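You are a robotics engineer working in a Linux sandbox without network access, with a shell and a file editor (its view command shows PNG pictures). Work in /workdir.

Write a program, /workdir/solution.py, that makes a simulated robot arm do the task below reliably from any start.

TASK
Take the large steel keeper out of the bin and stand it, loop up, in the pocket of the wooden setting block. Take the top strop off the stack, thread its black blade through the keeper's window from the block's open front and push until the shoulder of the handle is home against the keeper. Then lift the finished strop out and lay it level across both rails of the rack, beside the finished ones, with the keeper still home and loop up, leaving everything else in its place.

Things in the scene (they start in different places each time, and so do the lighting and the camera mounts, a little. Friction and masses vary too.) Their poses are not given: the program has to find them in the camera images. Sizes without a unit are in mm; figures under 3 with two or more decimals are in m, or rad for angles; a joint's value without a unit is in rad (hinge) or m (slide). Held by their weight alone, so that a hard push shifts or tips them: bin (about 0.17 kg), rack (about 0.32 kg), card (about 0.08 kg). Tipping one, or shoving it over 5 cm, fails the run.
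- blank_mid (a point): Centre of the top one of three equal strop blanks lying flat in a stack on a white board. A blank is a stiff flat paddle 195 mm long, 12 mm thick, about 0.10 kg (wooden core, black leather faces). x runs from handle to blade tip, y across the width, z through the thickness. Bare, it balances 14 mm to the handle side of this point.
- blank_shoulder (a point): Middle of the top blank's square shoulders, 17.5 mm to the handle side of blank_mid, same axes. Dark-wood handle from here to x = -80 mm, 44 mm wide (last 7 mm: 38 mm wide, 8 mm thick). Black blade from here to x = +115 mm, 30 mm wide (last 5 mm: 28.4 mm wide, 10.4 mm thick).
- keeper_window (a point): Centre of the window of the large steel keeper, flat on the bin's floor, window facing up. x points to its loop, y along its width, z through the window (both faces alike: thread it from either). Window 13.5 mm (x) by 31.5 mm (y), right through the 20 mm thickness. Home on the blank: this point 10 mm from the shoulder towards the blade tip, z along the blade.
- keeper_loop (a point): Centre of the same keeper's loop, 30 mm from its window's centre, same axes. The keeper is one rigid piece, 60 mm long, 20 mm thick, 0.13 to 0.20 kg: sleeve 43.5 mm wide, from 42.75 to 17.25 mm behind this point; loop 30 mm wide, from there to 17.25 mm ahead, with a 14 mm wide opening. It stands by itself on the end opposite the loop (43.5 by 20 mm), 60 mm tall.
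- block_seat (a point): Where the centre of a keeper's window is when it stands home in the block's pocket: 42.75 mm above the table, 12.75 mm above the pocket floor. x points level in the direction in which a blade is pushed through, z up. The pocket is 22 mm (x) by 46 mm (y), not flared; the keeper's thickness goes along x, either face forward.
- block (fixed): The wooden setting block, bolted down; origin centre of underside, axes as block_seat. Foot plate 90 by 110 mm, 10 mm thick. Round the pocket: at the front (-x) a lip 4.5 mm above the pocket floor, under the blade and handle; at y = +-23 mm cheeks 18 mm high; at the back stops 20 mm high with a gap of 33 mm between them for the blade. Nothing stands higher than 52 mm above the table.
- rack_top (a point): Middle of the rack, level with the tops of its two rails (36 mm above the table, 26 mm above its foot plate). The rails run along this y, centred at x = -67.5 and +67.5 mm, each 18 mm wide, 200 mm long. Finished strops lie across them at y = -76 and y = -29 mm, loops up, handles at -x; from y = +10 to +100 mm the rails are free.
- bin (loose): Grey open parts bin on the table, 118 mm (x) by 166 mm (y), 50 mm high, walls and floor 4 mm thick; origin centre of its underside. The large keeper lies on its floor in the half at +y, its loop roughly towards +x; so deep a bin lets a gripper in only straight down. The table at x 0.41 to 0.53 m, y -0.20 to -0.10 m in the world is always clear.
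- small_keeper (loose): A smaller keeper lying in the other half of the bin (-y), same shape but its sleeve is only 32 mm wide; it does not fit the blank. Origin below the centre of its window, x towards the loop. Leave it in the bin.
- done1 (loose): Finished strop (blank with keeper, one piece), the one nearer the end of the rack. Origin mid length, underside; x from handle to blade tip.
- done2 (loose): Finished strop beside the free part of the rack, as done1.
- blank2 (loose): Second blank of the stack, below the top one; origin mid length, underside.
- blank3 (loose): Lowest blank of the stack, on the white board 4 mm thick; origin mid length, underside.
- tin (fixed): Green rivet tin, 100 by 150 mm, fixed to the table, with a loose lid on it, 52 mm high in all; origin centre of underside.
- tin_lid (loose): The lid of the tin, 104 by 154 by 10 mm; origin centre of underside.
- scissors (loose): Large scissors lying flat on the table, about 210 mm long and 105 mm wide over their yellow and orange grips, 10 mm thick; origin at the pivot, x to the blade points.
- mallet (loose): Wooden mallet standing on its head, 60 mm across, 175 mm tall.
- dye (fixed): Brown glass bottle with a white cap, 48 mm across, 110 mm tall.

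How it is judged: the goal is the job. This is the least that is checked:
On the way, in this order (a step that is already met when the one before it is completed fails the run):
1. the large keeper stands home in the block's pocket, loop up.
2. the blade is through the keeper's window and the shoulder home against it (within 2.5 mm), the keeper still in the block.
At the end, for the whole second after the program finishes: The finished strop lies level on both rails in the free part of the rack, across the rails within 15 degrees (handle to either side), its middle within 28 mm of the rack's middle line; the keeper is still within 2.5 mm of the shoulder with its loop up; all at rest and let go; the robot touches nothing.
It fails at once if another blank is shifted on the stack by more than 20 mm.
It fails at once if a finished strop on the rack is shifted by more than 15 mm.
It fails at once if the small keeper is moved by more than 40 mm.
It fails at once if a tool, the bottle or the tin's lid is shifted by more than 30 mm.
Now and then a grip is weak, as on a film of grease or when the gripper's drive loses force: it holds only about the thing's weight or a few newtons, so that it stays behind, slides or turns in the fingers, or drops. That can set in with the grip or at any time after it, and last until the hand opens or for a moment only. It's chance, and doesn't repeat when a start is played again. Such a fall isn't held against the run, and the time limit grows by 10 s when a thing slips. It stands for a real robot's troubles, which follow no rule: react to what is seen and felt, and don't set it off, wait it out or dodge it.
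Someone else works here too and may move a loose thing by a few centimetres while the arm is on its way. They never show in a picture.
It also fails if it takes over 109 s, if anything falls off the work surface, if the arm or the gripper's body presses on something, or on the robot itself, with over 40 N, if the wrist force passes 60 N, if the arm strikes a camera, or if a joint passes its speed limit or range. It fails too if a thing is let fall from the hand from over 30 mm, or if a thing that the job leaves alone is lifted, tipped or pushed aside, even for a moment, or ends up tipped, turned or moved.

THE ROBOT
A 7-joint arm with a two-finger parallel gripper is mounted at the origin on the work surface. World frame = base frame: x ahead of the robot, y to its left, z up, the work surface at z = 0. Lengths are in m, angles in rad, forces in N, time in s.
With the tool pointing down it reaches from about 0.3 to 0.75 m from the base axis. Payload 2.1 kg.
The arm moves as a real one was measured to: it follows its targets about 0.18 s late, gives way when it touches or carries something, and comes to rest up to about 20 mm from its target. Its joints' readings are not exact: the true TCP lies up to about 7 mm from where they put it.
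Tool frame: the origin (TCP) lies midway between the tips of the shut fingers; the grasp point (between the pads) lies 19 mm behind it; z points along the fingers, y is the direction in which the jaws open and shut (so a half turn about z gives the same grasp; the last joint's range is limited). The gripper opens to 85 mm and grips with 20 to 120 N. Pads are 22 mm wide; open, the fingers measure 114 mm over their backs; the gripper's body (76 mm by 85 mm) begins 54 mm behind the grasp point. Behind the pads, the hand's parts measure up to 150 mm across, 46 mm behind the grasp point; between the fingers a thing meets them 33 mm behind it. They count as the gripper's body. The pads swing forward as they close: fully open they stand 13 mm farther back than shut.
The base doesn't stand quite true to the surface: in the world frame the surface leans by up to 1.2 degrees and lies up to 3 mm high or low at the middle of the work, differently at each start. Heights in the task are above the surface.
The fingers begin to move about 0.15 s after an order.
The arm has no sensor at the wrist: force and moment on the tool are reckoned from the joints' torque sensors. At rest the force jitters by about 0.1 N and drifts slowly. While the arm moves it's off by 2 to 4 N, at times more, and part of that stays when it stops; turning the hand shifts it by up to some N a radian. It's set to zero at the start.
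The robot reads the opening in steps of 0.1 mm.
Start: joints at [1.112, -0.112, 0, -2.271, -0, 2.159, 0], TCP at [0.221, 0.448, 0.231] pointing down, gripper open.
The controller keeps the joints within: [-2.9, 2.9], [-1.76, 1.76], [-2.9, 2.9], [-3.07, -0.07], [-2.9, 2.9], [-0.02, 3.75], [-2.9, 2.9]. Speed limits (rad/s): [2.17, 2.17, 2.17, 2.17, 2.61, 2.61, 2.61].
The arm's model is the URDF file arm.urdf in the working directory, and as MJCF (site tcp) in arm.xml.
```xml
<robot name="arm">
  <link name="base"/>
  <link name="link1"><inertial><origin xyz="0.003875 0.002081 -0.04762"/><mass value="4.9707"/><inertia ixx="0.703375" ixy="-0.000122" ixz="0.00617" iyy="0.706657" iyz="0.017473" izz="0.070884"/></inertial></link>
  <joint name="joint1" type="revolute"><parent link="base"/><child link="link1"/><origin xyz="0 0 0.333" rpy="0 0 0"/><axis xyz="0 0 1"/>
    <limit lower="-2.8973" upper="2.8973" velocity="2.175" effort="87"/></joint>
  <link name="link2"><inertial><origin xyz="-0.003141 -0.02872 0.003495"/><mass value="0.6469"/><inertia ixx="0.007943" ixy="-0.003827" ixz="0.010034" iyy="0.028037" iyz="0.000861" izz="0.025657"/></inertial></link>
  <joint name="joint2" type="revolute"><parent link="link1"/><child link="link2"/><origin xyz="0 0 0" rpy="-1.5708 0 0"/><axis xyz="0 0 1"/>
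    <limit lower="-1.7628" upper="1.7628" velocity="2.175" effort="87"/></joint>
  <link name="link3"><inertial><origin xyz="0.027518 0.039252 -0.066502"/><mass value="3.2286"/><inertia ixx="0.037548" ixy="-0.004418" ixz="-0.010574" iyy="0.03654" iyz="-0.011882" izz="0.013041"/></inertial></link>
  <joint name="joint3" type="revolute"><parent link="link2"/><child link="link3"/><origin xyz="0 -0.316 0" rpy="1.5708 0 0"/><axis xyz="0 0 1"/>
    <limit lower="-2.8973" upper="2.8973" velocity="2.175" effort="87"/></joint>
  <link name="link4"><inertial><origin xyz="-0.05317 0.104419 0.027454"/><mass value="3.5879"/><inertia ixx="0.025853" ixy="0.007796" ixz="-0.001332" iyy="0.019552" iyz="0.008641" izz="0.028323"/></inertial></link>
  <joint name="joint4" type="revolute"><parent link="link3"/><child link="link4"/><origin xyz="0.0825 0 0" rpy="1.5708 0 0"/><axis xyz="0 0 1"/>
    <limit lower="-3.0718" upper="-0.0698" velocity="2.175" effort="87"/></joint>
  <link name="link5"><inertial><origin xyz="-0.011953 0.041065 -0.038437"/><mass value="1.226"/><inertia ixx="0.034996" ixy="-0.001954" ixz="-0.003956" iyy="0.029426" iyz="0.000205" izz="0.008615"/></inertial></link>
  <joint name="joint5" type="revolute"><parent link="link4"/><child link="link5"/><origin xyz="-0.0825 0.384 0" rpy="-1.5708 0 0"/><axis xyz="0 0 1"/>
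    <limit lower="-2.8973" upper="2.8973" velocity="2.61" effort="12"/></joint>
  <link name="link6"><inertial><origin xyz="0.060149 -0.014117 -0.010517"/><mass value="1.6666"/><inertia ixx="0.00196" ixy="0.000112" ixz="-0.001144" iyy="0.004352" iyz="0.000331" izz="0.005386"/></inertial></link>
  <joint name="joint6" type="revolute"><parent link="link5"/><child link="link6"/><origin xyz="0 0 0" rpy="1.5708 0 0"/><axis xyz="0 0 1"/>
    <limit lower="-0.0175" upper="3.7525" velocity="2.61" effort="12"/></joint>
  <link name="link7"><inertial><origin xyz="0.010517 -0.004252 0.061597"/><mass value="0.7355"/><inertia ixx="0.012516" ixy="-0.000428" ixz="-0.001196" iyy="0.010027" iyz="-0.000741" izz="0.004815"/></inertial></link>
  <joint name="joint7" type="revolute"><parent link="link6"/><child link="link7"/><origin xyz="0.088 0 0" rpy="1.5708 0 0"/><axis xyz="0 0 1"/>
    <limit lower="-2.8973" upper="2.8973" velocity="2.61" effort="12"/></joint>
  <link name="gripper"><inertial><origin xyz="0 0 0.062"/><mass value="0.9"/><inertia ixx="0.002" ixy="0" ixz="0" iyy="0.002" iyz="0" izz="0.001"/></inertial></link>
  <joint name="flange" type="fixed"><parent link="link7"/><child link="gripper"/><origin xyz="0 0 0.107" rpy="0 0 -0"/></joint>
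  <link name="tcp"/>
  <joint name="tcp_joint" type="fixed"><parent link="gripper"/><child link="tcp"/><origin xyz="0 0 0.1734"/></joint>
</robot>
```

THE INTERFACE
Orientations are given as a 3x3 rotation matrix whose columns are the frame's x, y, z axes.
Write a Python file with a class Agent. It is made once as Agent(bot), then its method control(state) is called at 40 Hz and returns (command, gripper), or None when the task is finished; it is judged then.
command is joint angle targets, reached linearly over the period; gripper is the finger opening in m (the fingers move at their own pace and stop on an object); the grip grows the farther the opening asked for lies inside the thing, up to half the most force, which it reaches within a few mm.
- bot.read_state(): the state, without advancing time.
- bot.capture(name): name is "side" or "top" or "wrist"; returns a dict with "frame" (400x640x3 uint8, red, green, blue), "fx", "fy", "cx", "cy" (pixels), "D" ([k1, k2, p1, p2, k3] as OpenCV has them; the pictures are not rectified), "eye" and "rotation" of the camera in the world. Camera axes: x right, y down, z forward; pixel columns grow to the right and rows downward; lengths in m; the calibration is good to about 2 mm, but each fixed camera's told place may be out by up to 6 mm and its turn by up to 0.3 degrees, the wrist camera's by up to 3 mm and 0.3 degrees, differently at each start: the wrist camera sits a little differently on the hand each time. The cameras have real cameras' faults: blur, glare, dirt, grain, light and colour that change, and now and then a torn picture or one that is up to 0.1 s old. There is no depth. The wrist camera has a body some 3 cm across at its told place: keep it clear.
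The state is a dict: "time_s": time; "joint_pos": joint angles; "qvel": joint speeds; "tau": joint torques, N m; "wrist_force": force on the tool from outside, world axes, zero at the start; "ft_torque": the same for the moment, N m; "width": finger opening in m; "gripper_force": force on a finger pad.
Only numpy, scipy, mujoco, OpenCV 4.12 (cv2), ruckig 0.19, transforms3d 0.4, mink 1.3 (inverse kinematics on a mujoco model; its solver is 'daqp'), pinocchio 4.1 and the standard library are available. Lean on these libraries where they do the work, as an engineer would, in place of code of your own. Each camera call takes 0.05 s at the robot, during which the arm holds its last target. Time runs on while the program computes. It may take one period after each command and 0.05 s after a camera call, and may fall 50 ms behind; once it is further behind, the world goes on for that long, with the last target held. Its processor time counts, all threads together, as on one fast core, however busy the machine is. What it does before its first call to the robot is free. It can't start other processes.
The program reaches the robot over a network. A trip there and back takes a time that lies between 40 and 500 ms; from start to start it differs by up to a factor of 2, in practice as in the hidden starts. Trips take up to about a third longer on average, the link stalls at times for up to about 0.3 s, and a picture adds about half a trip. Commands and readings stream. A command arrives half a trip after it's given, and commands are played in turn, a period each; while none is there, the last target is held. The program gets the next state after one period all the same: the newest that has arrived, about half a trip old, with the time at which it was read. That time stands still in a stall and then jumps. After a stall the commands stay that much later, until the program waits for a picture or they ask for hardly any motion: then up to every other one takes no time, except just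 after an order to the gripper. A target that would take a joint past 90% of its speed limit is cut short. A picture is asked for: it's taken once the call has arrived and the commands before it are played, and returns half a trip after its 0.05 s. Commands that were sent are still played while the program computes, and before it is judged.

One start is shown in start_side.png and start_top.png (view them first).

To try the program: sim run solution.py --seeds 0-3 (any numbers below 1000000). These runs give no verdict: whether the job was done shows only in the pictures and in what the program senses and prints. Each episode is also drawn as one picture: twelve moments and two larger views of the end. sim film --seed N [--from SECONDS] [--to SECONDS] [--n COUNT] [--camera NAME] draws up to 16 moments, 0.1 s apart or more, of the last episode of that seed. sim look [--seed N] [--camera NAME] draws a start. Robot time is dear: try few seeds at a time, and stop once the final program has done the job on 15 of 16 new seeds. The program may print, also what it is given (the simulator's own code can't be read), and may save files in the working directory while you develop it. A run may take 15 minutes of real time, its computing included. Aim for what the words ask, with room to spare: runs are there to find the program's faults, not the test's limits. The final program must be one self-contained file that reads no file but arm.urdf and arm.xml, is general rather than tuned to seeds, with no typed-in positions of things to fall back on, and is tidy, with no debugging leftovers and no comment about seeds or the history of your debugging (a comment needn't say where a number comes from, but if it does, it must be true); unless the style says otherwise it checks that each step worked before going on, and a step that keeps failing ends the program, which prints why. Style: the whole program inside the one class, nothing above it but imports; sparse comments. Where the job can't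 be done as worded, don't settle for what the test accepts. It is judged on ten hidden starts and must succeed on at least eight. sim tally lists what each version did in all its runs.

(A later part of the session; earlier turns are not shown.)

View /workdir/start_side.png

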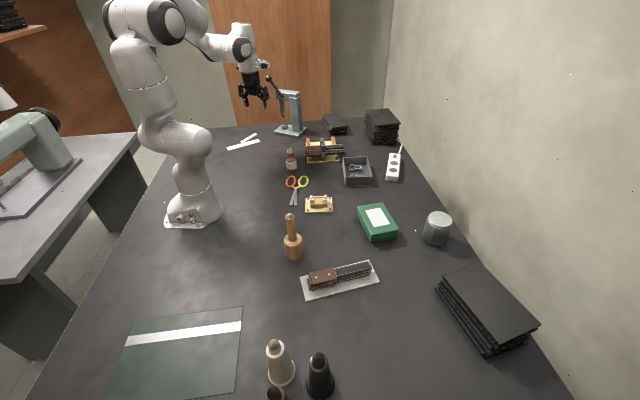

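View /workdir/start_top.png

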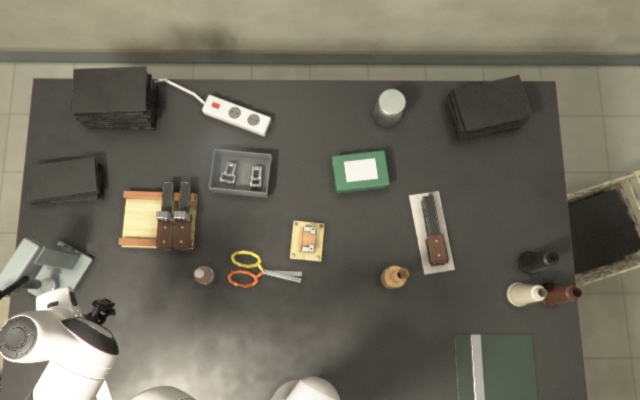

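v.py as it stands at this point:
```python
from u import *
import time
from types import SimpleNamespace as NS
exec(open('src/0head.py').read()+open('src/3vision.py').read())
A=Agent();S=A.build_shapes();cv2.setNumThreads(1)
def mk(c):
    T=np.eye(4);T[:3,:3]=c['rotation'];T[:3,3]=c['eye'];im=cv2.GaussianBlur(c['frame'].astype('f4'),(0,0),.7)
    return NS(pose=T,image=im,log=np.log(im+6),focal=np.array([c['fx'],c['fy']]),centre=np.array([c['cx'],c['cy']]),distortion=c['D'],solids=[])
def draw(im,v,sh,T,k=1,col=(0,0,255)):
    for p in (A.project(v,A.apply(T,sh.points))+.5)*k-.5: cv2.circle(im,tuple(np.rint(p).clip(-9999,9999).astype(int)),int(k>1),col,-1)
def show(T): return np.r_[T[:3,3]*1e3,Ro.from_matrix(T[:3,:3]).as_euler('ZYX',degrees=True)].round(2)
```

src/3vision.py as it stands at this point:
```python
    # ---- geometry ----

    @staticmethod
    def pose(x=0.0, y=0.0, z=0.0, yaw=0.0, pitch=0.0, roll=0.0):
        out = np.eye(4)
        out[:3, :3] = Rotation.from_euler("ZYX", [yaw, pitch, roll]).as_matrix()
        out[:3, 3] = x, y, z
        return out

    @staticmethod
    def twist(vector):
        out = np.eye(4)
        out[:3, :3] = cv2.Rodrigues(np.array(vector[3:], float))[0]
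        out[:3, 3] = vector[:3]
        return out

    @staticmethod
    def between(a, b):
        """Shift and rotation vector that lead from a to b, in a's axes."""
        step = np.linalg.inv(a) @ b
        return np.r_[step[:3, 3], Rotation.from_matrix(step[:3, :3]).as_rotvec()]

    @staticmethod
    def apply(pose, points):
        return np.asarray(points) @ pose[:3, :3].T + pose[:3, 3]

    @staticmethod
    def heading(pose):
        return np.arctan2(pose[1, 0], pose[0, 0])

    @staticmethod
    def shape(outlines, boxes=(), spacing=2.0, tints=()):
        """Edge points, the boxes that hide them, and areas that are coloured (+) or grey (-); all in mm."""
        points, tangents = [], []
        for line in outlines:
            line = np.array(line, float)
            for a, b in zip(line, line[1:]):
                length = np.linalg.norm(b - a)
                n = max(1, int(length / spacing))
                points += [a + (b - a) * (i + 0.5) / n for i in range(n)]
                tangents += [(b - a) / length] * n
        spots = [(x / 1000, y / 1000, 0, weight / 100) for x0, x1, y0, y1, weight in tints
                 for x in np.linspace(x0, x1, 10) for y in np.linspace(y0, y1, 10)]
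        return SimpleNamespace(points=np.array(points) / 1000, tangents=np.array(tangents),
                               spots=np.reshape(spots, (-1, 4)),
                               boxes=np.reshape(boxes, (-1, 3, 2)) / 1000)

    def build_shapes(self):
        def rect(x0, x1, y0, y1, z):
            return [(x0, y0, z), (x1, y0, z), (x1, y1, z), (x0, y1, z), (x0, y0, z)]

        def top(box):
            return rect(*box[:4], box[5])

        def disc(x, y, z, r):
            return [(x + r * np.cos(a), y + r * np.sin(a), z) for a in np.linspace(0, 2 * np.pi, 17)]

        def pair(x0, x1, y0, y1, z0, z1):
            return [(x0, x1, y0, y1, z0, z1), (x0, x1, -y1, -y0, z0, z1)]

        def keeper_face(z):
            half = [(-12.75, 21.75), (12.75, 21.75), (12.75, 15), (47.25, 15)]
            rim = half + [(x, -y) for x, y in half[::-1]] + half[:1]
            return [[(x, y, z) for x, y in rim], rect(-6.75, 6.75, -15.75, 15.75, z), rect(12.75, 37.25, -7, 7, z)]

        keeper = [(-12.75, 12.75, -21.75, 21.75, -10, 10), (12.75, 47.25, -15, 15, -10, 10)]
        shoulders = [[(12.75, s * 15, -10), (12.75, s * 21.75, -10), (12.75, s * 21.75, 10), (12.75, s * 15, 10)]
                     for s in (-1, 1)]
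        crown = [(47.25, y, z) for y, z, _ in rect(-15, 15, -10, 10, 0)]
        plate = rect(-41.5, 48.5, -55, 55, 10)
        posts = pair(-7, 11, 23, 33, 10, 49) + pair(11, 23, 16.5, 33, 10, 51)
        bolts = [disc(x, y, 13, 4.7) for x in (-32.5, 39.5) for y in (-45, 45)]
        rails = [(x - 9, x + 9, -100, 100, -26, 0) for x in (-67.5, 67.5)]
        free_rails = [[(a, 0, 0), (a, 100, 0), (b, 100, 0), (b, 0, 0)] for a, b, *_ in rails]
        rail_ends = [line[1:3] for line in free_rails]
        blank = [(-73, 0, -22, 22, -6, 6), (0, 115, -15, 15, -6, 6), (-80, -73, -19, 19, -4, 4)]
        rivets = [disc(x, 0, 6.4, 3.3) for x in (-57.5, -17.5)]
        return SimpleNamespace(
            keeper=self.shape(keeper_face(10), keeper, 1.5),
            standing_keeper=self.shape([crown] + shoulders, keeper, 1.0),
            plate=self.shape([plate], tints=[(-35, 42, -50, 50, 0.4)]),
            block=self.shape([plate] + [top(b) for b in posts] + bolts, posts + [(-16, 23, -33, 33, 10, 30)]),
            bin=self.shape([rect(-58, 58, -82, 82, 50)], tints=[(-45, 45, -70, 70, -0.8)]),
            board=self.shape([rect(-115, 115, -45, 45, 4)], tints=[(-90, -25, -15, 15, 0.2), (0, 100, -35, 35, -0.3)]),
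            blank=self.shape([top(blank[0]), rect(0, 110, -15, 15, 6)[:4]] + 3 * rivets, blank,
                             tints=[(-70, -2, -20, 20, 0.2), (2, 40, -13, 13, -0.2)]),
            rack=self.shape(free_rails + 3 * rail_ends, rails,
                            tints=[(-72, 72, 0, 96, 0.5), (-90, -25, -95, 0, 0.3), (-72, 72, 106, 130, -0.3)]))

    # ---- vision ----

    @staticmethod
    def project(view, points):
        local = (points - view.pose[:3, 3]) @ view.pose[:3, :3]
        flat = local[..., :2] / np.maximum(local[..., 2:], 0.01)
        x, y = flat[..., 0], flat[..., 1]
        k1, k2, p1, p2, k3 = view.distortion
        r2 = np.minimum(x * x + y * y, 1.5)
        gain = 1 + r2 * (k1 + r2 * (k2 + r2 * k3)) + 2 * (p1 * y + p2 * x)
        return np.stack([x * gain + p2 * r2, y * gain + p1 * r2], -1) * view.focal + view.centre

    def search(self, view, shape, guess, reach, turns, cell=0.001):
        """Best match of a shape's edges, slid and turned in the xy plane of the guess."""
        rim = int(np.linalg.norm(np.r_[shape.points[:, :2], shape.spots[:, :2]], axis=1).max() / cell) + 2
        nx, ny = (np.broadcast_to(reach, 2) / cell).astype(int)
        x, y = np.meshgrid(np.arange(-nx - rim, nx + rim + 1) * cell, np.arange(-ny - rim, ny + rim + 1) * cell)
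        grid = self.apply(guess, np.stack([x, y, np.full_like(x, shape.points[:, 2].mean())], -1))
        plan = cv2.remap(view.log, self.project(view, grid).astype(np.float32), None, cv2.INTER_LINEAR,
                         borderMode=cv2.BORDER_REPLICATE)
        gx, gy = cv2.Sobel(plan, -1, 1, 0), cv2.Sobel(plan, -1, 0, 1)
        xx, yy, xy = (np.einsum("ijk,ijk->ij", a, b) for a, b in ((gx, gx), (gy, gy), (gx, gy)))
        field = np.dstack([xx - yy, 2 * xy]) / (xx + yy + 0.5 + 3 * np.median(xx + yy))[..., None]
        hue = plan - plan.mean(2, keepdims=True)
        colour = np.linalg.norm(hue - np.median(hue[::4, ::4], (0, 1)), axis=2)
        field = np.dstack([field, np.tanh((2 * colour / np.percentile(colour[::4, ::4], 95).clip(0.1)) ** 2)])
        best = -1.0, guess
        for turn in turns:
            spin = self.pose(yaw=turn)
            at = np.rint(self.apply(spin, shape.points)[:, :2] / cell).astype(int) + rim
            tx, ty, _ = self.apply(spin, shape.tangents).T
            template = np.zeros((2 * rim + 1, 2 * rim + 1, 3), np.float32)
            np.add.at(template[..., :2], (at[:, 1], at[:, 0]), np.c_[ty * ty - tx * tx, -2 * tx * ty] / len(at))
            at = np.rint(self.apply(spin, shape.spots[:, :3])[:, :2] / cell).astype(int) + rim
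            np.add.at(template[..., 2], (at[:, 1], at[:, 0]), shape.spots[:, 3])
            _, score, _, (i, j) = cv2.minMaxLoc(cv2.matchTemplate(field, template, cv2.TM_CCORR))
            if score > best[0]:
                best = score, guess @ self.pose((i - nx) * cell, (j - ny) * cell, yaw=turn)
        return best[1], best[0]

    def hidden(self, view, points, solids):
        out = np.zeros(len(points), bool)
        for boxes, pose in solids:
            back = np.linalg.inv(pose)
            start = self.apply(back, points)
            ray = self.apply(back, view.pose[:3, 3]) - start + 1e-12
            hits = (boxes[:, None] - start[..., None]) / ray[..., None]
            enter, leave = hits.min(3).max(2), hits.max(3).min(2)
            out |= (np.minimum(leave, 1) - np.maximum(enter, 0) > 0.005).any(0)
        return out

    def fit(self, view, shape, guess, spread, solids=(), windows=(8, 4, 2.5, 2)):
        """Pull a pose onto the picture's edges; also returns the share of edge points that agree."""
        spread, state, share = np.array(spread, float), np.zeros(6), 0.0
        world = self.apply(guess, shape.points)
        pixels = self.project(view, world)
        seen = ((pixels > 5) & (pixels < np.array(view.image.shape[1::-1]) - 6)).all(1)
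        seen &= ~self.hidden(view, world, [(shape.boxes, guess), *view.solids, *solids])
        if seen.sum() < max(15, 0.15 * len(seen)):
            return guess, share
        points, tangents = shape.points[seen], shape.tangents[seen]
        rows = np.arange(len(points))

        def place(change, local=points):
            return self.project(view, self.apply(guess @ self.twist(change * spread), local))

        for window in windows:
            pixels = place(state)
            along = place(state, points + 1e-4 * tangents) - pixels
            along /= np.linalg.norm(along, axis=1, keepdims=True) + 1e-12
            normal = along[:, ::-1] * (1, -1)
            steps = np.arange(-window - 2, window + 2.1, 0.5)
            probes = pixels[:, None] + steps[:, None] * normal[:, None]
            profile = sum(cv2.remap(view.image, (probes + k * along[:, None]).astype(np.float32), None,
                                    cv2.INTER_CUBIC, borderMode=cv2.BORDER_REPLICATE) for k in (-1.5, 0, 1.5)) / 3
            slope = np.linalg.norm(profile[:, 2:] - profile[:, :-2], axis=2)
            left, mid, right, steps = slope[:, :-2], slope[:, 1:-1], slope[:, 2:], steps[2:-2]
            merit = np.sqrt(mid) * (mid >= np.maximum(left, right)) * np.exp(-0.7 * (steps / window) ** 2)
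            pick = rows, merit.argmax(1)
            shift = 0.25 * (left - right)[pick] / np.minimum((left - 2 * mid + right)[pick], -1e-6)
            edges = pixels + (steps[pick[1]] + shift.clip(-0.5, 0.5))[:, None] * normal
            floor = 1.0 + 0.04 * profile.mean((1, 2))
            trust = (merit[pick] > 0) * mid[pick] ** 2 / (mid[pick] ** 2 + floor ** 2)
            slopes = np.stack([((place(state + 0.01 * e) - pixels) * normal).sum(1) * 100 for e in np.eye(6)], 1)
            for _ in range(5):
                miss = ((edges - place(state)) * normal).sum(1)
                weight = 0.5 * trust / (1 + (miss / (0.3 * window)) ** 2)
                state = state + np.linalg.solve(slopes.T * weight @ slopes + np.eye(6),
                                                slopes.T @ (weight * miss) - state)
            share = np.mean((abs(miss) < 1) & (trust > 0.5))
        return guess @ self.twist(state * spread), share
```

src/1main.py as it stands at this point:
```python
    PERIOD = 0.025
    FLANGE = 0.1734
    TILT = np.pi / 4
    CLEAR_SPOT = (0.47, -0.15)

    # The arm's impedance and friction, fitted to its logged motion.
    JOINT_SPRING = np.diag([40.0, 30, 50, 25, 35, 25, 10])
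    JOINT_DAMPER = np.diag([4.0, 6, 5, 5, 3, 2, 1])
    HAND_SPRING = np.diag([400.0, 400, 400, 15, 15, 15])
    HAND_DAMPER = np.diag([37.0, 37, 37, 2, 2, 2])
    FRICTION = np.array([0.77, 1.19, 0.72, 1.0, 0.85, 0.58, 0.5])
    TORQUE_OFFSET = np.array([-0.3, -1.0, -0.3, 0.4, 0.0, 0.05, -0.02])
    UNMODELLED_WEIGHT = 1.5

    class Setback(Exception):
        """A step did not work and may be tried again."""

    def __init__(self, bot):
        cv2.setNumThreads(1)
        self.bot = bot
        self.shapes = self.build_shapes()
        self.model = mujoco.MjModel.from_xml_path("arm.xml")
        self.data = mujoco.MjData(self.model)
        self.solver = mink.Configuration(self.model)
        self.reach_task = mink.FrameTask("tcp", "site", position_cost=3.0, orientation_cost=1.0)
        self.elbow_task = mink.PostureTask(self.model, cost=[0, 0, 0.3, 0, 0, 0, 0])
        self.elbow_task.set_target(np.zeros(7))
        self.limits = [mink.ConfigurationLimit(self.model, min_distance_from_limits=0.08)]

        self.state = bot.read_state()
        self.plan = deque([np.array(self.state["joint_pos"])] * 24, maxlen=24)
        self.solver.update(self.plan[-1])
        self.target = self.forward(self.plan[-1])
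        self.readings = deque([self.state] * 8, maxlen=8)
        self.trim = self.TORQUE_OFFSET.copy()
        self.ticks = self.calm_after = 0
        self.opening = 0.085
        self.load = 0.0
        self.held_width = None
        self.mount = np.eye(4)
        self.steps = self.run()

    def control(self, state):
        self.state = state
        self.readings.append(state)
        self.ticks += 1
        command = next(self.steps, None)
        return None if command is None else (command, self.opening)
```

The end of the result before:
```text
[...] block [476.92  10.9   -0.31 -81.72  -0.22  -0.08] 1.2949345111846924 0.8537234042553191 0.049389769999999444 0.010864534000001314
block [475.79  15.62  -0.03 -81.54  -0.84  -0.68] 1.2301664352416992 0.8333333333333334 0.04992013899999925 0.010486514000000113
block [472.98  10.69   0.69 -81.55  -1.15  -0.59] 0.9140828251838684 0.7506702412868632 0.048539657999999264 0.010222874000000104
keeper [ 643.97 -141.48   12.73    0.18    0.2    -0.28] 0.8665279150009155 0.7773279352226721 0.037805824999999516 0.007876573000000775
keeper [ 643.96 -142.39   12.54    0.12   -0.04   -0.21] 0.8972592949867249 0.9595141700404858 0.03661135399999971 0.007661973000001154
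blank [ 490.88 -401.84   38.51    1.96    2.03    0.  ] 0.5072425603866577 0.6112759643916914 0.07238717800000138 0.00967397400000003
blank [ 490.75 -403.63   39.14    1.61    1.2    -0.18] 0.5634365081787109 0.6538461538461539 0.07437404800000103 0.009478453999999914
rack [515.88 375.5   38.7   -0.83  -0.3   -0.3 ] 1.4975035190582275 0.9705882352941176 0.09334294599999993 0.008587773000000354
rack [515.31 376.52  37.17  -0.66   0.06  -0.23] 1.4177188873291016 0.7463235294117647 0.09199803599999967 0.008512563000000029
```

```bash
cd /workdir; python - <<'E'
s=open('src/3vision.py').read()
s=s.replace('''        return SimpleNamespace(
            keeper=''','''        pads = [[(-11, s * 42.5, -48), (-11, s * 42.5, -13), (-11, s * 50, -13), (-11, s * 50, -48)] for s in (-1, 1)]
        pads += [[(-9, s * 42.5, -13), (11, s * 42.5, -13), (11, s * 42.5, -40)] for s in (-1, 1)]
        return SimpleNamespace(
            pads=self.shape(pads, spacing=1.0),
            keeper=''')
s+='''    def level(self, pose):
        return self.pose(*pose[:3, 3], self.heading(pose))

    def locate(self, name, guess, reach=0.05, turn=0.4, need=0.5):
        shape = getattr(self.shapes, name)
        for _ in range(3):
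            view = yield from self.look()
            rough, _ = self.search(view, shape, self.level(guess), reach, np.arange(-turn, turn + 0.01, 0.05), 0.0015)
            found, share = self.fit(view, shape, rough, self.RESTING)
            if share > need:
                return found, view
        raise self.Setback(f"the {name} is not to be seen where it should be")

'''
open('src/3vision.py','w').write(s)
s=open('src/1main.py').read()
s=s.replace("    CLEAR_SPOT","    RESTING = (0.005, 0.005, 0.005, 0.012, 0.012, 0.05)\n    CLEAR_SPOT")
open('src/1main.py','w').write(s)
E
cat > src/4task.py <<'E'
    # ---- the job ----

    def run(self):
        try:
            yield from self.job()
        except self.Setback as e:
            print("Stopped:", e)

    def job(self):
        inv, sh, P = np.linalg.inv, self.shapes, self.pose
        top = self.capture("top")
        def rough(shape, z=0.0, yaw=0.0):
            return self.search(top, shape, P(0.54, 0, z), (0.2, 0.5), yaw + np.arange(-0.36, 0.37, 0.06), 0.003)[0]
        block, bin_, board, rack = rough(sh.plate, 0, -np.pi / 2), rough(sh.bin), rough(sh.board), rough(sh.rack, 0.036)
        yield from self.move(self.down(block[0, 3] + 0.035, block[1, 3] + 0.1, 0.21), self.down(block[0, 3] + 0.035, block[1, 3], 0.11), blend=0.1)
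        block, v1 = yield from self.locate("block", block, 0.02, 0.15)
        self.note("block", block)
        keeper = bin_ @ P(-0.017, 0.04, 0.014)
        yield from self.move(keeper @ self.down(0.05, 0, 0.1))
        keeper, v2 = yield from self.locate("keeper", keeper, 0.05, 0.6)
        self.note("keeper", keeper)
        v2.image = 10 * np.exp((v1.log + v2.log) / 4)
        pads, share = self.fit(v2, sh.pads, v2.hand, [0.002] * 3 + [1e-5] * 3)
        self.mount = inv(pads) @ v2.hand
        self.note("mount", self.mount, share)
        self.opening = 0.04
        grasp = self.down(0.0275, 0, -0.003)
        yield from self.move(self.raised(self.level(keeper) @ grasp, 0.05))
        keeper, _ = yield from self.locate("keeper", keeper, 0.04, 0.2)
        self.note("keeper", keeper)
        yield from self.move(self.raised(self.level(keeper) @ grasp, 0.02))
        yield from self.settle(0.0015)
        yield from self.move(self.level(keeper) @ grasp, speed=0.06)
        yield from self.settle(0.001)
        yield from self.grip(0.03)
        held = inv(self.hand()) @ keeper
        self.note("held", held)
        self.load = 1.6
        spot = P(self.CLEAR_SPOT[0] - 0.01, self.CLEAR_SPOT[1], 0.01 + block[2, 3])
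        yield from self.move(self.raised(self.target, 0.075), self.raised(spot @ grasp, 0.075), self.raised(spot @ grasp, 0.015), blend=0.015)
        view = yield from self.look()
        keeper, share = self.fit(view, sh.keeper, view.hand @ held, [0.003] * 3 + [0.005, 0.02, 0.005])
        self.note("held", inv(view.hand) @ keeper, share)
        yield from self.move(self.raised(spot @ grasp, -0.006), speed=0.05, learn=False)
        yield from self.wait(0.3)
        self.note("put", self.hand())
        yield from self.release(0.055)
        keeper = self.level(self.hand() @ held)
        yield from self.move(self.raised(spot @ grasp, -0.02), speed=0.05, learn=False)
        yield from self.wait(0.3)
        keeper, view = yield from self.locate("keeper", keeper, 0.01, 0.1)
        self.note("touch", inv(view.hand) @ keeper, self.tip_setback(self.state["width"]) + 0.01, self.hand()[2, 3], self.target[2, 3])
        grasp = self.down(0.025, 0, 0, 0, self.TILT)
        yield from self.move(self.raised(self.target, 0.04), self.raised(self.level(keeper) @ grasp, 0.025))
        keeper, _ = yield from self.locate("keeper", keeper, 0.04, 0.2)
        self.note("keeper", keeper)
        yield from self.move(keeper @ grasp, speed=0.08)
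        yield from self.settle(0.001)
        yield from self.grip(0.03)
        held = inv(self.hand()) @ keeper
        self.note("held", held)
        self.load = 1.6
        def seat(x, y, z):
            return block @ P(x, y, 0.04275 + z, 0, -np.pi / 2) @ inv(held)
        yield from self.move(self.raised(self.target, 0.09), seat(-0.004, 0, 0.05), seat(-0.004, 0, 0.028))
        yield from self.settle(0.002)
        view = yield from self.look()
        keeper, share = self.fit(view, sh.keeper, view.hand @ held, [0.003] * 3 + [0.005, 0.02, 0.005])
        held = inv(view.hand) @ keeper
        self.note("held", held, share)
        view.solids.append((sh.keeper.boxes, keeper))
        block, share = self.fit(view, sh.block, block, [0.004] * 3 + [0.01] * 3, windows=(14, 10, 6, 4, 2.5, 2))
        self.note("block", block, share)
        yield from self.move(seat(-0.003, 0, 0.024))
        yield from self.settle()
        self.note("in block", inv(block) @ self.hand() @ held)
        yield from self.move(seat(-0.003, 0, 0.011), speed=0.04, learn=False)
        yield from self.wait(0.4)
        self.note("in block", inv(block) @ self.hand() @ held)
        yield from self.move(seat(0.004, 0, 0.010), seat(0.003, 0, -0.005), speed=0.03, blend=0.001, learn=False)
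        yield from self.wait(0.5)
        self.note("in block", inv(block) @ self.hand() @ held)
        yield from self.release(0.06)
        self.opening = 0.085
        yield from self.move(self.raised(self.target, 0.05), block @ self.down(0.02, 0, 0.11))
        block, view = yield from self.locate("block", block, 0.015, 0.05, 0.4)
        keeper, share = self.fit(view, sh.standing_keeper, block @ P(0, 0, 0.04275, 0, -np.pi / 2), [0.001, 0.002, 0.002, 0.03, 0.005, 0.005])
        self.note("block", block)
        self.note("seated", inv(block) @ keeper, share)
        side = (inv(block) @ keeper)[1, 3]

        blank = board @ P(-0.0175, 0, 0.034)
        grasp = self.down(-0.019, 0, -0.003 - self.tip_setback(0.044))
        self.opening = 0.064
        yield from self.move(self.raised(self.target, 0.02), blank @ self.down(0, 0, 0.1))
        blank, _ = yield from self.locate("blank", blank, 0.05, 0.3)
        self.note("blank", blank)
        yield from self.move(self.raised(self.level(blank) @ grasp, 0.04))
        blank, _ = yield from self.locate("blank", blank, 0.04, 0.1)
        self.note("blank", blank)
        yield from self.move(self.raised(self.level(blank) @ grasp, 0.012), self.level(blank) @ grasp, speed=0.08, blend=0.005)
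        yield from self.settle()
        yield from self.grip(0.044)
        held = inv(self.hand()) @ self.level(blank)
        self.note("held", held)
        self.load = 1.0
        yield from self.move(self.raised(self.target, 0.025))
        view = yield from self.look()
        blank, share = self.fit(view, sh.blank, view.hand @ held, [0.003] * 3 + [0.005, 0.01, 0.02])
        held = inv(view.hand) @ blank
        self.note("held", held, share)
        def blade(x, y, z):
            return block @ P(x - 0.115, y, 0.04275 + z) @ inv(held)
        def tip():
            return self.apply(inv(block) @ self.hand() @ held, (0.115, 0, 0)) - (0, 0, 0.04275)
        yield from self.move(self.raised(self.target, 0.065), blade(0.003, side, 0.08), blade(0.003, side, 0.061))
        yield from self.settle(0.001)
        self.note("tip", tip() * 1000)
        yield from self.move(blade(0.003, side, 0.047), speed=0.03, learn=False)
        yield from self.wait(0.6)
        self.note("touch tip", tip() * 1000)
        z = tip()[2] - 0.05325
        yield from self.move(blade(0.003, side, z + 0.057), blade(-0.018, side, z + 0.057), blade(-0.018, side, z), blade(-0.014, side, z), blend=0.003, learn=False)
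        yield from self.settle(0.0004, self.apply(held, (0.115, 0, 0)))
        self.note("tip", tip() * 1000)
        x, wiggle, trail = -0.014, 0.0, deque(maxlen=20)
        for i in range(600):
            at = tip()[0]
            trail.append(at)
            stuck = len(trail) == 20 and at - trail[0] < 0.001
            wiggle = np.clip(wiggle + (0.00004 if stuck else -0.0001), 0, 0.004)
            x = min(x + (0.07 if at > 0.018 else 0.025) * self.PERIOD, at + (0.03 if at > 0.018 else 0.012 if at > -0.002 else 0.007), 0.116)
            if at > 0.1 and stuck:
                break
            if i % 10 == 0:
                self.note("tip", tip() * 1000, round(x * 1000, 1), round(wiggle * 1000, 1))
            yield self.command(blade(x, side * np.interp(at, (0, 0.01), (1, 0)) + wiggle * np.cos(i / 6), z + wiggle * np.sin(i / 6)), learn=False)
        else:
            raise self.Setback("stuck")
        self.note("tip", tip() * 1000)
        view = yield from self.look()
        blank, share = self.fit(view, sh.blank, view.hand @ held, [0.003] * 3 + [0.005, 0.02, 0.02])
        self.note("held", inv(view.hand) @ blank, share)
        keeper, share = self.fit(view, sh.keeper, blank @ P(0.01, 0, 0, 0, -np.pi / 2), [0.001, 0.001, 0.004, 0.02, 0.02, 0.02])
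        self.note("home", inv(blank) @ keeper, share)
        yield from self.move(blade(at + 0.001, 0, z), learn=False)
        self.load = 2.6
        yield from self.move(blade(at + 0.001, 0, z + 0.03), speed=0.06, learn=False)
        def lay(z):
            return self.level(rack) @ P(-0.0175, 0.057, 0.006 + z) @ inv(held)
        yield from self.move(self.raised(self.target, 0.06), lay(0.09), speed=0.35)
        rack, view = yield from self.locate("rack", rack, 0.05, 0.25, 0.3)
        self.note("rack", rack)
        yield from self.move(lay(0.06), lay(0.012))
        yield from self.settle(0.002)
        yield from self.move(lay(-0.005), speed=0.04, learn=False)
        yield from self.wait(0.4)
        yield from self.release(0.06)
        yield from self.move(self.raised(self.target, 0.1))
        blank, _ = yield from self.locate("blank", rack @ P(-0.0175, 0.057, 0.006), 0.02, 0.2, 0.3)
        self.note("laid", inv(rack) @ blank)
E
cat > dbg.py <<'E'

import pickle, traceback, zlib
np.set_printoptions(precision=2, suppress=True, linewidth=200)
_Base = Agent
class Agent(_Base):
    def __init__(s, bot):
        s.L = []; s.V = []; s.Fi = []; s.N = []; s.id = None
        class B:
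            def read_state(_): return bot.read_state()
            def capture(_, n):
                c = bot.capture(n); c['st'] = bot.read_state(); c['name'] = n; s.V.append(c)
                if s.id is None: s.id = '%08x' % zlib.crc32(np.array(c['eye']).tobytes()); print('ID', s.id)
                return c
        super().__init__(B())
    def note(s, n, *a):
        def f(T):
            if np.shape(T) != (4, 4): return round(T, 4) if isinstance(T, float) else T
            R = T[:3, :3]
            if abs(R[2, 0]) > .9: R = R @ s.pose(pitch=np.pi / 2)[:3, :3]
            return np.r_[T[:3, 3] * 1e3, Rotation.from_matrix(R).as_euler('ZYX', degrees=True)]
        s.N.append(' '.join(map(str, ['%.1f' % s.state['time_s'], n, *map(f, a), ' | F', s.force().round(1), 'w %.1f g %.0f' % (s.state['width'] * 1e3, s.state['gripper_force'])])))
    def capture(s, n):
        v = super().capture(n); v.i = len(s.V) - 1; s.V[-1].update(pose=v.pose, hand=v.hand, solids=v.solids); return v
    def fit(s, view, shape, guess, *a, **k):
        r = super().fit(view, shape, guess, *a, **k)
        n = [n for n, x in vars(s.shapes).items() if x is shape][0]
        s.Fi.append((view.i, n, guess, r, a, k)); return r
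    def dump(s): pickle.dump((s.L, s.V, s.Fi, s.N), open('d/r_%s.pkl' % s.id, 'wb'))
    def control(s, st):
        try: r = super().control(st)
        except Exception: traceback.print_exc(); print(traceback.format_exc()); r = None
        if r is None or s.ticks % 200 == 0: s.dump()
        if r is not None: s.L.append((st, r, s.plan[-1], s.target, s.trim.copy()))
        return r
E
cat > go.sh <<'E'
cd /workdir; cat src/*.py dbg.py > dev.py; sim run dev.py --seeds $1 | tee last.txt | grep -v "drawn\|printed:\| ID "
python - <<'P'
import re,os
for s,i in re.findall(r'seed (\d+):(?:(?!\nseed).)*?ID (\w+)',open('last.txt').read(),re.S): os.replace(f'd/r_{i}.pkl',f'd/s{s}.pkl')
P
E
cat > sv.py <<'E'
from v import *
import sys
L,V,Fi,N=pickle.load(open(f'd/s{sys.argv[1]}.pkl','rb'))
sel=[int(a) for a in sys.argv[2:]]
if not sel: print('\n'.join(N))
out=[]
for i,c in enumerate(V):
    if sel and i not in sel: continue
    k=2 if sel else 1
    v=mk(c);v.pose=c['pose'];im=cv2.resize(bright(c['frame']),None,fx=k,fy=k,interpolation=cv2.INTER_CUBIC);tx=f"{i} t={c['st']['time_s']:.1f}";b={}
    for j,n,g,r,*_ in Fi:
        if j==i and (n not in b or r[1]>b[n][1]): b[n]=r
    for n,r in b.items(): draw(im,v,getattr(S,n),r[0],k);tx+=f' {n} {r[1]:.2f}'
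    cv2.putText(im,tx,(5,16),0,.55,(0,255,255));out.append(im)
w=min(2,len(out)) if sel else 3
out+=[out[0]*0]*(-len(out)%w)
cv2.imwrite('m.png',np.vstack([np.hstack(out[i:i+w]) for i in range(0,len(out),w)]))
E
time sh go.sh 1; python sv.py 1
```

View /workdir/m.png

```text
seed 1: ran (60.44 s, 0.7 s of it while the program computed)
  peaks (forces smoothed over 0.04 s; joint_speed as a share of its limit): {'wrist_N': 24.24, 'joint_speed': 0.89}
    Stopped: stuck
1 run
3.4 block [477.05  11.22  -0.21 -81.7   -0.14  -0.06]  | F [-6.   1.3  0.4] w 85.0 g 0
5.1 keeper [ 643.82 -142.42   12.56    0.19    0.01   -0.07]  | F [-6.1  1.   1. ] w 85.0 g 0
5.1 mount [0. 0. 0. 0. 0. 0.] 0.0  | F [-6.1  1.   1. ] w 85.0 g 0
6.6 keeper [ 643.82 -140.92   12.61    0.33    0.14   -0.16]  | F [-6.   1.4 -0.3] w 40.0 g 0
9.0 held [-27.41   0.26  -1.91  -0.02  -0.18 179.86]  | F [-6.3  1.   3.7] w 28.4 g 62
11.6 held [-27.44   1.05  -3.16   0.03   0.28 179.88] 0.6393  | F [-4.4 -0.8 -2.7] w 28.4 g 62
12.5 put [ 488.7  -150.78    8.33   -0.02   -0.29  179.9 ]  | F [-6.2 -0.1  3.6] w 28.4 g 62
14.5 touch [ -26.83    0.87  -12.67    1.37   -0.14 -179.99] 0.014 -0.0014 -0.0132  | F [-6.5  2.2  6.6] w 55.0 g 4
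16.5 keeper [ 458.83 -153.77    8.65   -1.76    0.6    -0.16]  | F [-2.8 -0.6  1.1] w 55.0 g 0
19.1 held [ -17.45    0.09   17.67    0.     44.99 -179.97]  | F [-1.9 -0.6  1.2] w 28.7 g 62
22.7 held [ -18.73    1.32   16.15    0.34   45.51 -179.76] 0.8579  | F [-8.8  8.9 -5.3] w 28.7 g 61
22.7 block [473.76  12.41   2.65 -81.72  -0.57  -0.54] 0.6715  | F [-8.8  8.9 -5.3] w 28.7 g 61
24.6 in block [-2.84  0.02 67.31  0.03 -0.02  0.04]  | F [-8.1  9.9 -5. ] w 28.7 g 61
25.5 in block [-3.04 -0.55 53.07  0.04  0.01 -0.04]  | F [-7.5 10.5 -4.3] w 28.7 g 61
27.0 in block [ 0.46  1.38 44.82  0.42  0.07  0.19]  | F [-8.3  9.9 -1.4] w 28.7 g 62
29.7 block [472.54  10.65   0.   -81.53  -0.35  -0.03]  | F [-7.3  8.1 -0.1] w 85.0 g 0
29.7 seated [ 1.1   1.98 43.13 -0.36 -0.01  0.14] 0.9304  | F [-7.3  8.1 -0.1] w 85.0 g 0
32.2 blank [ 484.76 -401.65   38.07    2.02    0.19   -0.16]  | F [-6.4  1.6 -1.4] w 63.9 g 0
33.6 blank [ 485.   -400.47   36.83    2.09    0.07   -0.32]  | F [-6.3 -0.2  0. ] w 63.9 g 0
35.4 held [  18.84    0.01   -4.12   -0.12   -0.08 -179.94]  | F [-5.1 -0.1  0.4] w 42.2 g 65
36.6 held [  19.33    1.31   -4.86   -0.58   -0.4  -179.98] 0.9585  | F [-6.   0.6 -1.8] w 42.2 g 65
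39.2 tip [ 3.3   1.83 61.24]  | F [-7.4  7.9 -0.8] w 42.2 g 65
40.4 touch tip [ 3.55  3.7  53.24]  | F [-9.8  7.9  2.9] w 42.2 g 65
43.8 tip [-14.65   2.36   0.24]  | F [-7.9  7.9 -1.5] w 42.2 g 65
43.8 tip [-14.65   2.36   0.24] -13.4 0.0  | F [-7.9  7.9 -1.5] w 42.2 g 65
44.1 tip [-14.65   2.22   0.25] -7.7 0.0  | F [-7.6  7.7 -1. ] w 42.2 g 65
44.3 tip [-14.43   2.16   0.22] -7.4 0.1  | F [-8.4 11.  -1. ] w 42.2 g 65
44.6 tip [-14.46   2.12   0.23] -7.5 0.5  | F [-8.3 10.4 -1.2] w 42.2 g 65
44.8 tip [-14.44   2.09   0.23] -7.4 0.9  | F [-7.9 10.6 -2.1] w 42.2 g 65
45.1 tip [-14.45   2.17   0.05] -7.4 1.3  | F [-8.2 10.1 -1.4] w 42.2 g 65
45.3 tip [-14.41   2.12   0.53] -7.4 1.7  | F [-8.1 10.  -1.6] w 42.2 g 65
45.6 tip [-14.4    1.95   0.67] -7.4 2.1  | F [-6.9 10.3 -1.7] w 42.2 g 65
45.8 tip [-14.48   2.14  -0.43] -7.5 2.5  | F [-8.2  9.5 -0.7] w 42.2 g 65
46.1 tip [-14.45   2.32  -0.15] -7.5 2.9  | F [-9.7  9.7 -0.8] w 42.2 g 65
46.3 tip [-14.02   1.4    1.99] -7.0 3.3  | F [-8.8  8.6 -2. ] w 42.2 g 65
46.6 tip [-11.64  -0.85   0.4 ] -4.6 2.4  | F [-8.6  8.4  0.4] w 42.2 g 65
46.8 tip [-11.58   0.26  -1.26] -4.6 1.4  | F [-10.3   9.7   1.8] w 42.2 g 65
47.1 tip [-11.46   1.09   0.74] -4.5 1.4  | F [-8.4  9.7  0.1] w 42.2 g 65
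47.3 tip [-11.44   0.83   1.42] -4.4 1.8  | F [-8.  10.1 -0.9] w 42.2 g 65
47.6 tip [-11.51   0.75   0.47] -4.5 2.2  | F [-8.5  9.5  0.1] w 42.2 g 65
47.8 tip [-11.53   1.27  -0.41] -4.5 2.6  | F [-9.   9.3  1.3] w 42.2 g 65
48.1 tip [-11.43   1.53   1.09] -4.4 3.0  | F [-7.5 10.2  0.4] w 42.2 g 65
48.3 tip [-11.43   0.72   2.06] -4.4 3.4  | F [-5.8 10.5  0.1] w 42.2 g 65
48.6 tip [-11.59   0.15  -0.47] -4.6 3.8  | F [-7.3 10.7  2.3] w 42.2 g 65
48.8 tip [-11.52   1.5   -0.77] -4.5 4.0  | F [-8.9 10.6  1.9] w 42.2 g 65
49.1 tip [-11.29   1.87   2.75] -4.3 4.0  | F [-6.6  9.8 -0. ] w 42.2 g 65
49.3 tip [-11.51  -0.3    2.41] -4.5 4.0  | F [-6.3 10.4  0.9] w 42.2 g 65
49.6 tip [-11.65  -0.11  -1.78] -4.6 4.0  | F [-8.7  9.2  2.1] w 42.2 g 65
49.8 tip [-11.44   2.31   0.19] -4.4 4.0  | F [-8.6  8.5  1.4] w 42.2 g 65
50.1 tip [-11.25   1.66   3.22] -4.2 4.0  | F [-7.2  8.9 -0.2] w 42.2 g 65
50.4 tip [-11.6   -0.83   0.54] -4.6 4.0  | F [-8.6 10.   2.4] w 42.2 g 65
50.6 tip [-11.61   0.46  -1.9 ] -4.6 4.0  | F [-10.3   9.2   5.5] w 42.2 g 65
50.9 tip [-11.34   2.64   1.34] -4.3 4.0  | F [-8.1  8.9  1.9] w 42.2 g 65
51.1 tip [-11.34   1.02   3.2 ] -4.3 4.0  | F [-6.4 11.   0.9] w 42.2 g 65
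51.4 tip [-11.61  -0.75   0.07] -4.6 4.0  | F [-8.4 10.9  1.5] w 42.2 g 65
51.6 tip [-11.56   0.86  -1.48] -4.6 4.0  | F [-10.3  10.8   1.8] w 42.2 g 65
51.9 tip [-11.3    2.49   1.97] -4.3 4.0  | F [-8.2 11.2 -1. ] w 42.2 g 65
52.1 tip [-11.45   0.31   2.94] -4.4 4.0  | F [-7.5 11.  -1.1] w 42.2 g 65
52.4 tip [-11.64  -0.51  -1.03] -4.6 4.0  | F [-8.9 10.   1.6] w 42.2 g 65
52.6 tip [-11.52   1.77  -1.05] -4.5 4.0  | F [-9.7 10.2  1.9] w 42.2 g 65
52.9 tip [-11.25   2.23   2.81] -4.2 4.0  | F [-8.1 10.8 -1.3] w 42.2 g 65
53.1 tip [-11.5   -0.25   2.41] -4.5 4.0  | F [-8.1 11.4  0.3] w 42.2 g 65
53.4 tip [-11.65  -0.31  -1.58] -4.7 4.0  | F [-10.   11.5   2.9] w 42.2 g 65
53.6 tip [-11.45   2.22  -0.16] -4.5 4.0  | F [-10.7  11.3   1.1] w 42.2 g 65
53.9 tip [-11.05   1.98   3.08] -4.1 4.0  | F [-8.8  9.3 -0.9] w 42.2 g 65
54.1 tip [-7.18  0.29  2.23] -0.2 3.1  | F [-7.3  8.6 -0.3] w 42.2 g 65
54.4 tip [-6.63  0.93 -1.15] 0.4 2.1  | F [-10.5  10.5   1.7] w 42.2 g 65
54.6 tip [-6.4   1.94  1.12] 0.6 1.4  | F [-10.   10.3  -0.6] w 42.2 g 65
54.9 tip [-6.28  1.32  2.38] 0.7 1.8  | F [-7.3 10.6 -2.2] w 42.2 g 65
55.1 tip [-6.38  1.28  1.23] 0.6 2.2  | F [-7.7 11.8 -1.3] w 42.2 g 65
55.4 tip [-6.46  1.49 -0.02] 0.5 2.6  | F [-9.1 12.3 -0.3] w 42.2 g 65
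55.6 tip [-6.38  1.82  1.11] 0.6 3.0  | F [-8.7 12.2 -1.3] w 42.2 g 65
55.9 tip [-6.25  1.11  2.84] 0.8 3.4  | F [-7.  12.4 -2. ] w 42.2 g 65
56.1 tip [-6.46  1.12  0.21] 0.5 3.8  | F [-7.9 12.9  0.5] w 42.2 g 65
56.4 tip [-6.51  2.45 -0.95] 0.5 4.0  | F [-10.   12.8   1.9] w 42.2 g 65
56.6 tip [-6.21  2.91  2.83] 0.8 4.0  | F [-7.1 11.  -2.1] w 42.2 g 65
56.9 tip [-2.62  0.87  3.62] 4.4 3.4  | F [-5.7  8.4 -1.4] w 42.2 g 65
57.1 tip [ 0.48  1.42 -0.06] 10.5 2.4  | F [-8.7  9.1  1.5] w 42.2 g 65
57.4 tip [5.3  3.19 0.8 ] 16.7 1.4  | F [-8.6  9.6  0.7] w 42.2 g 65
57.6 tip [11.96  1.85  2.56] 23.0 0.4  | F [-7.5 10.7 -0.1] w 42.2 g 65
57.9 tip [13.76  1.09  1.69] 25.8 0.0  | F [-6.5 13.6  1.2] w 42.2 g 65
58.1 tip [15.33  1.32  1.43] 27.3 0.0  | F [-7.5 12.2  1.8] w 42.2 g 65
58.4 tip [23.72  1.25  1.74] 41.4 0.0  | F [-7.   9.7  0. ] w 42.2 g 65
58.6 tip [29.55  1.32  1.66] 58.9 0.0  | F [-7.8  9.7 -0.1] w 42.2 g 65

real	1m5.720s
user	0m0.047s
sys	0m0.013s
```

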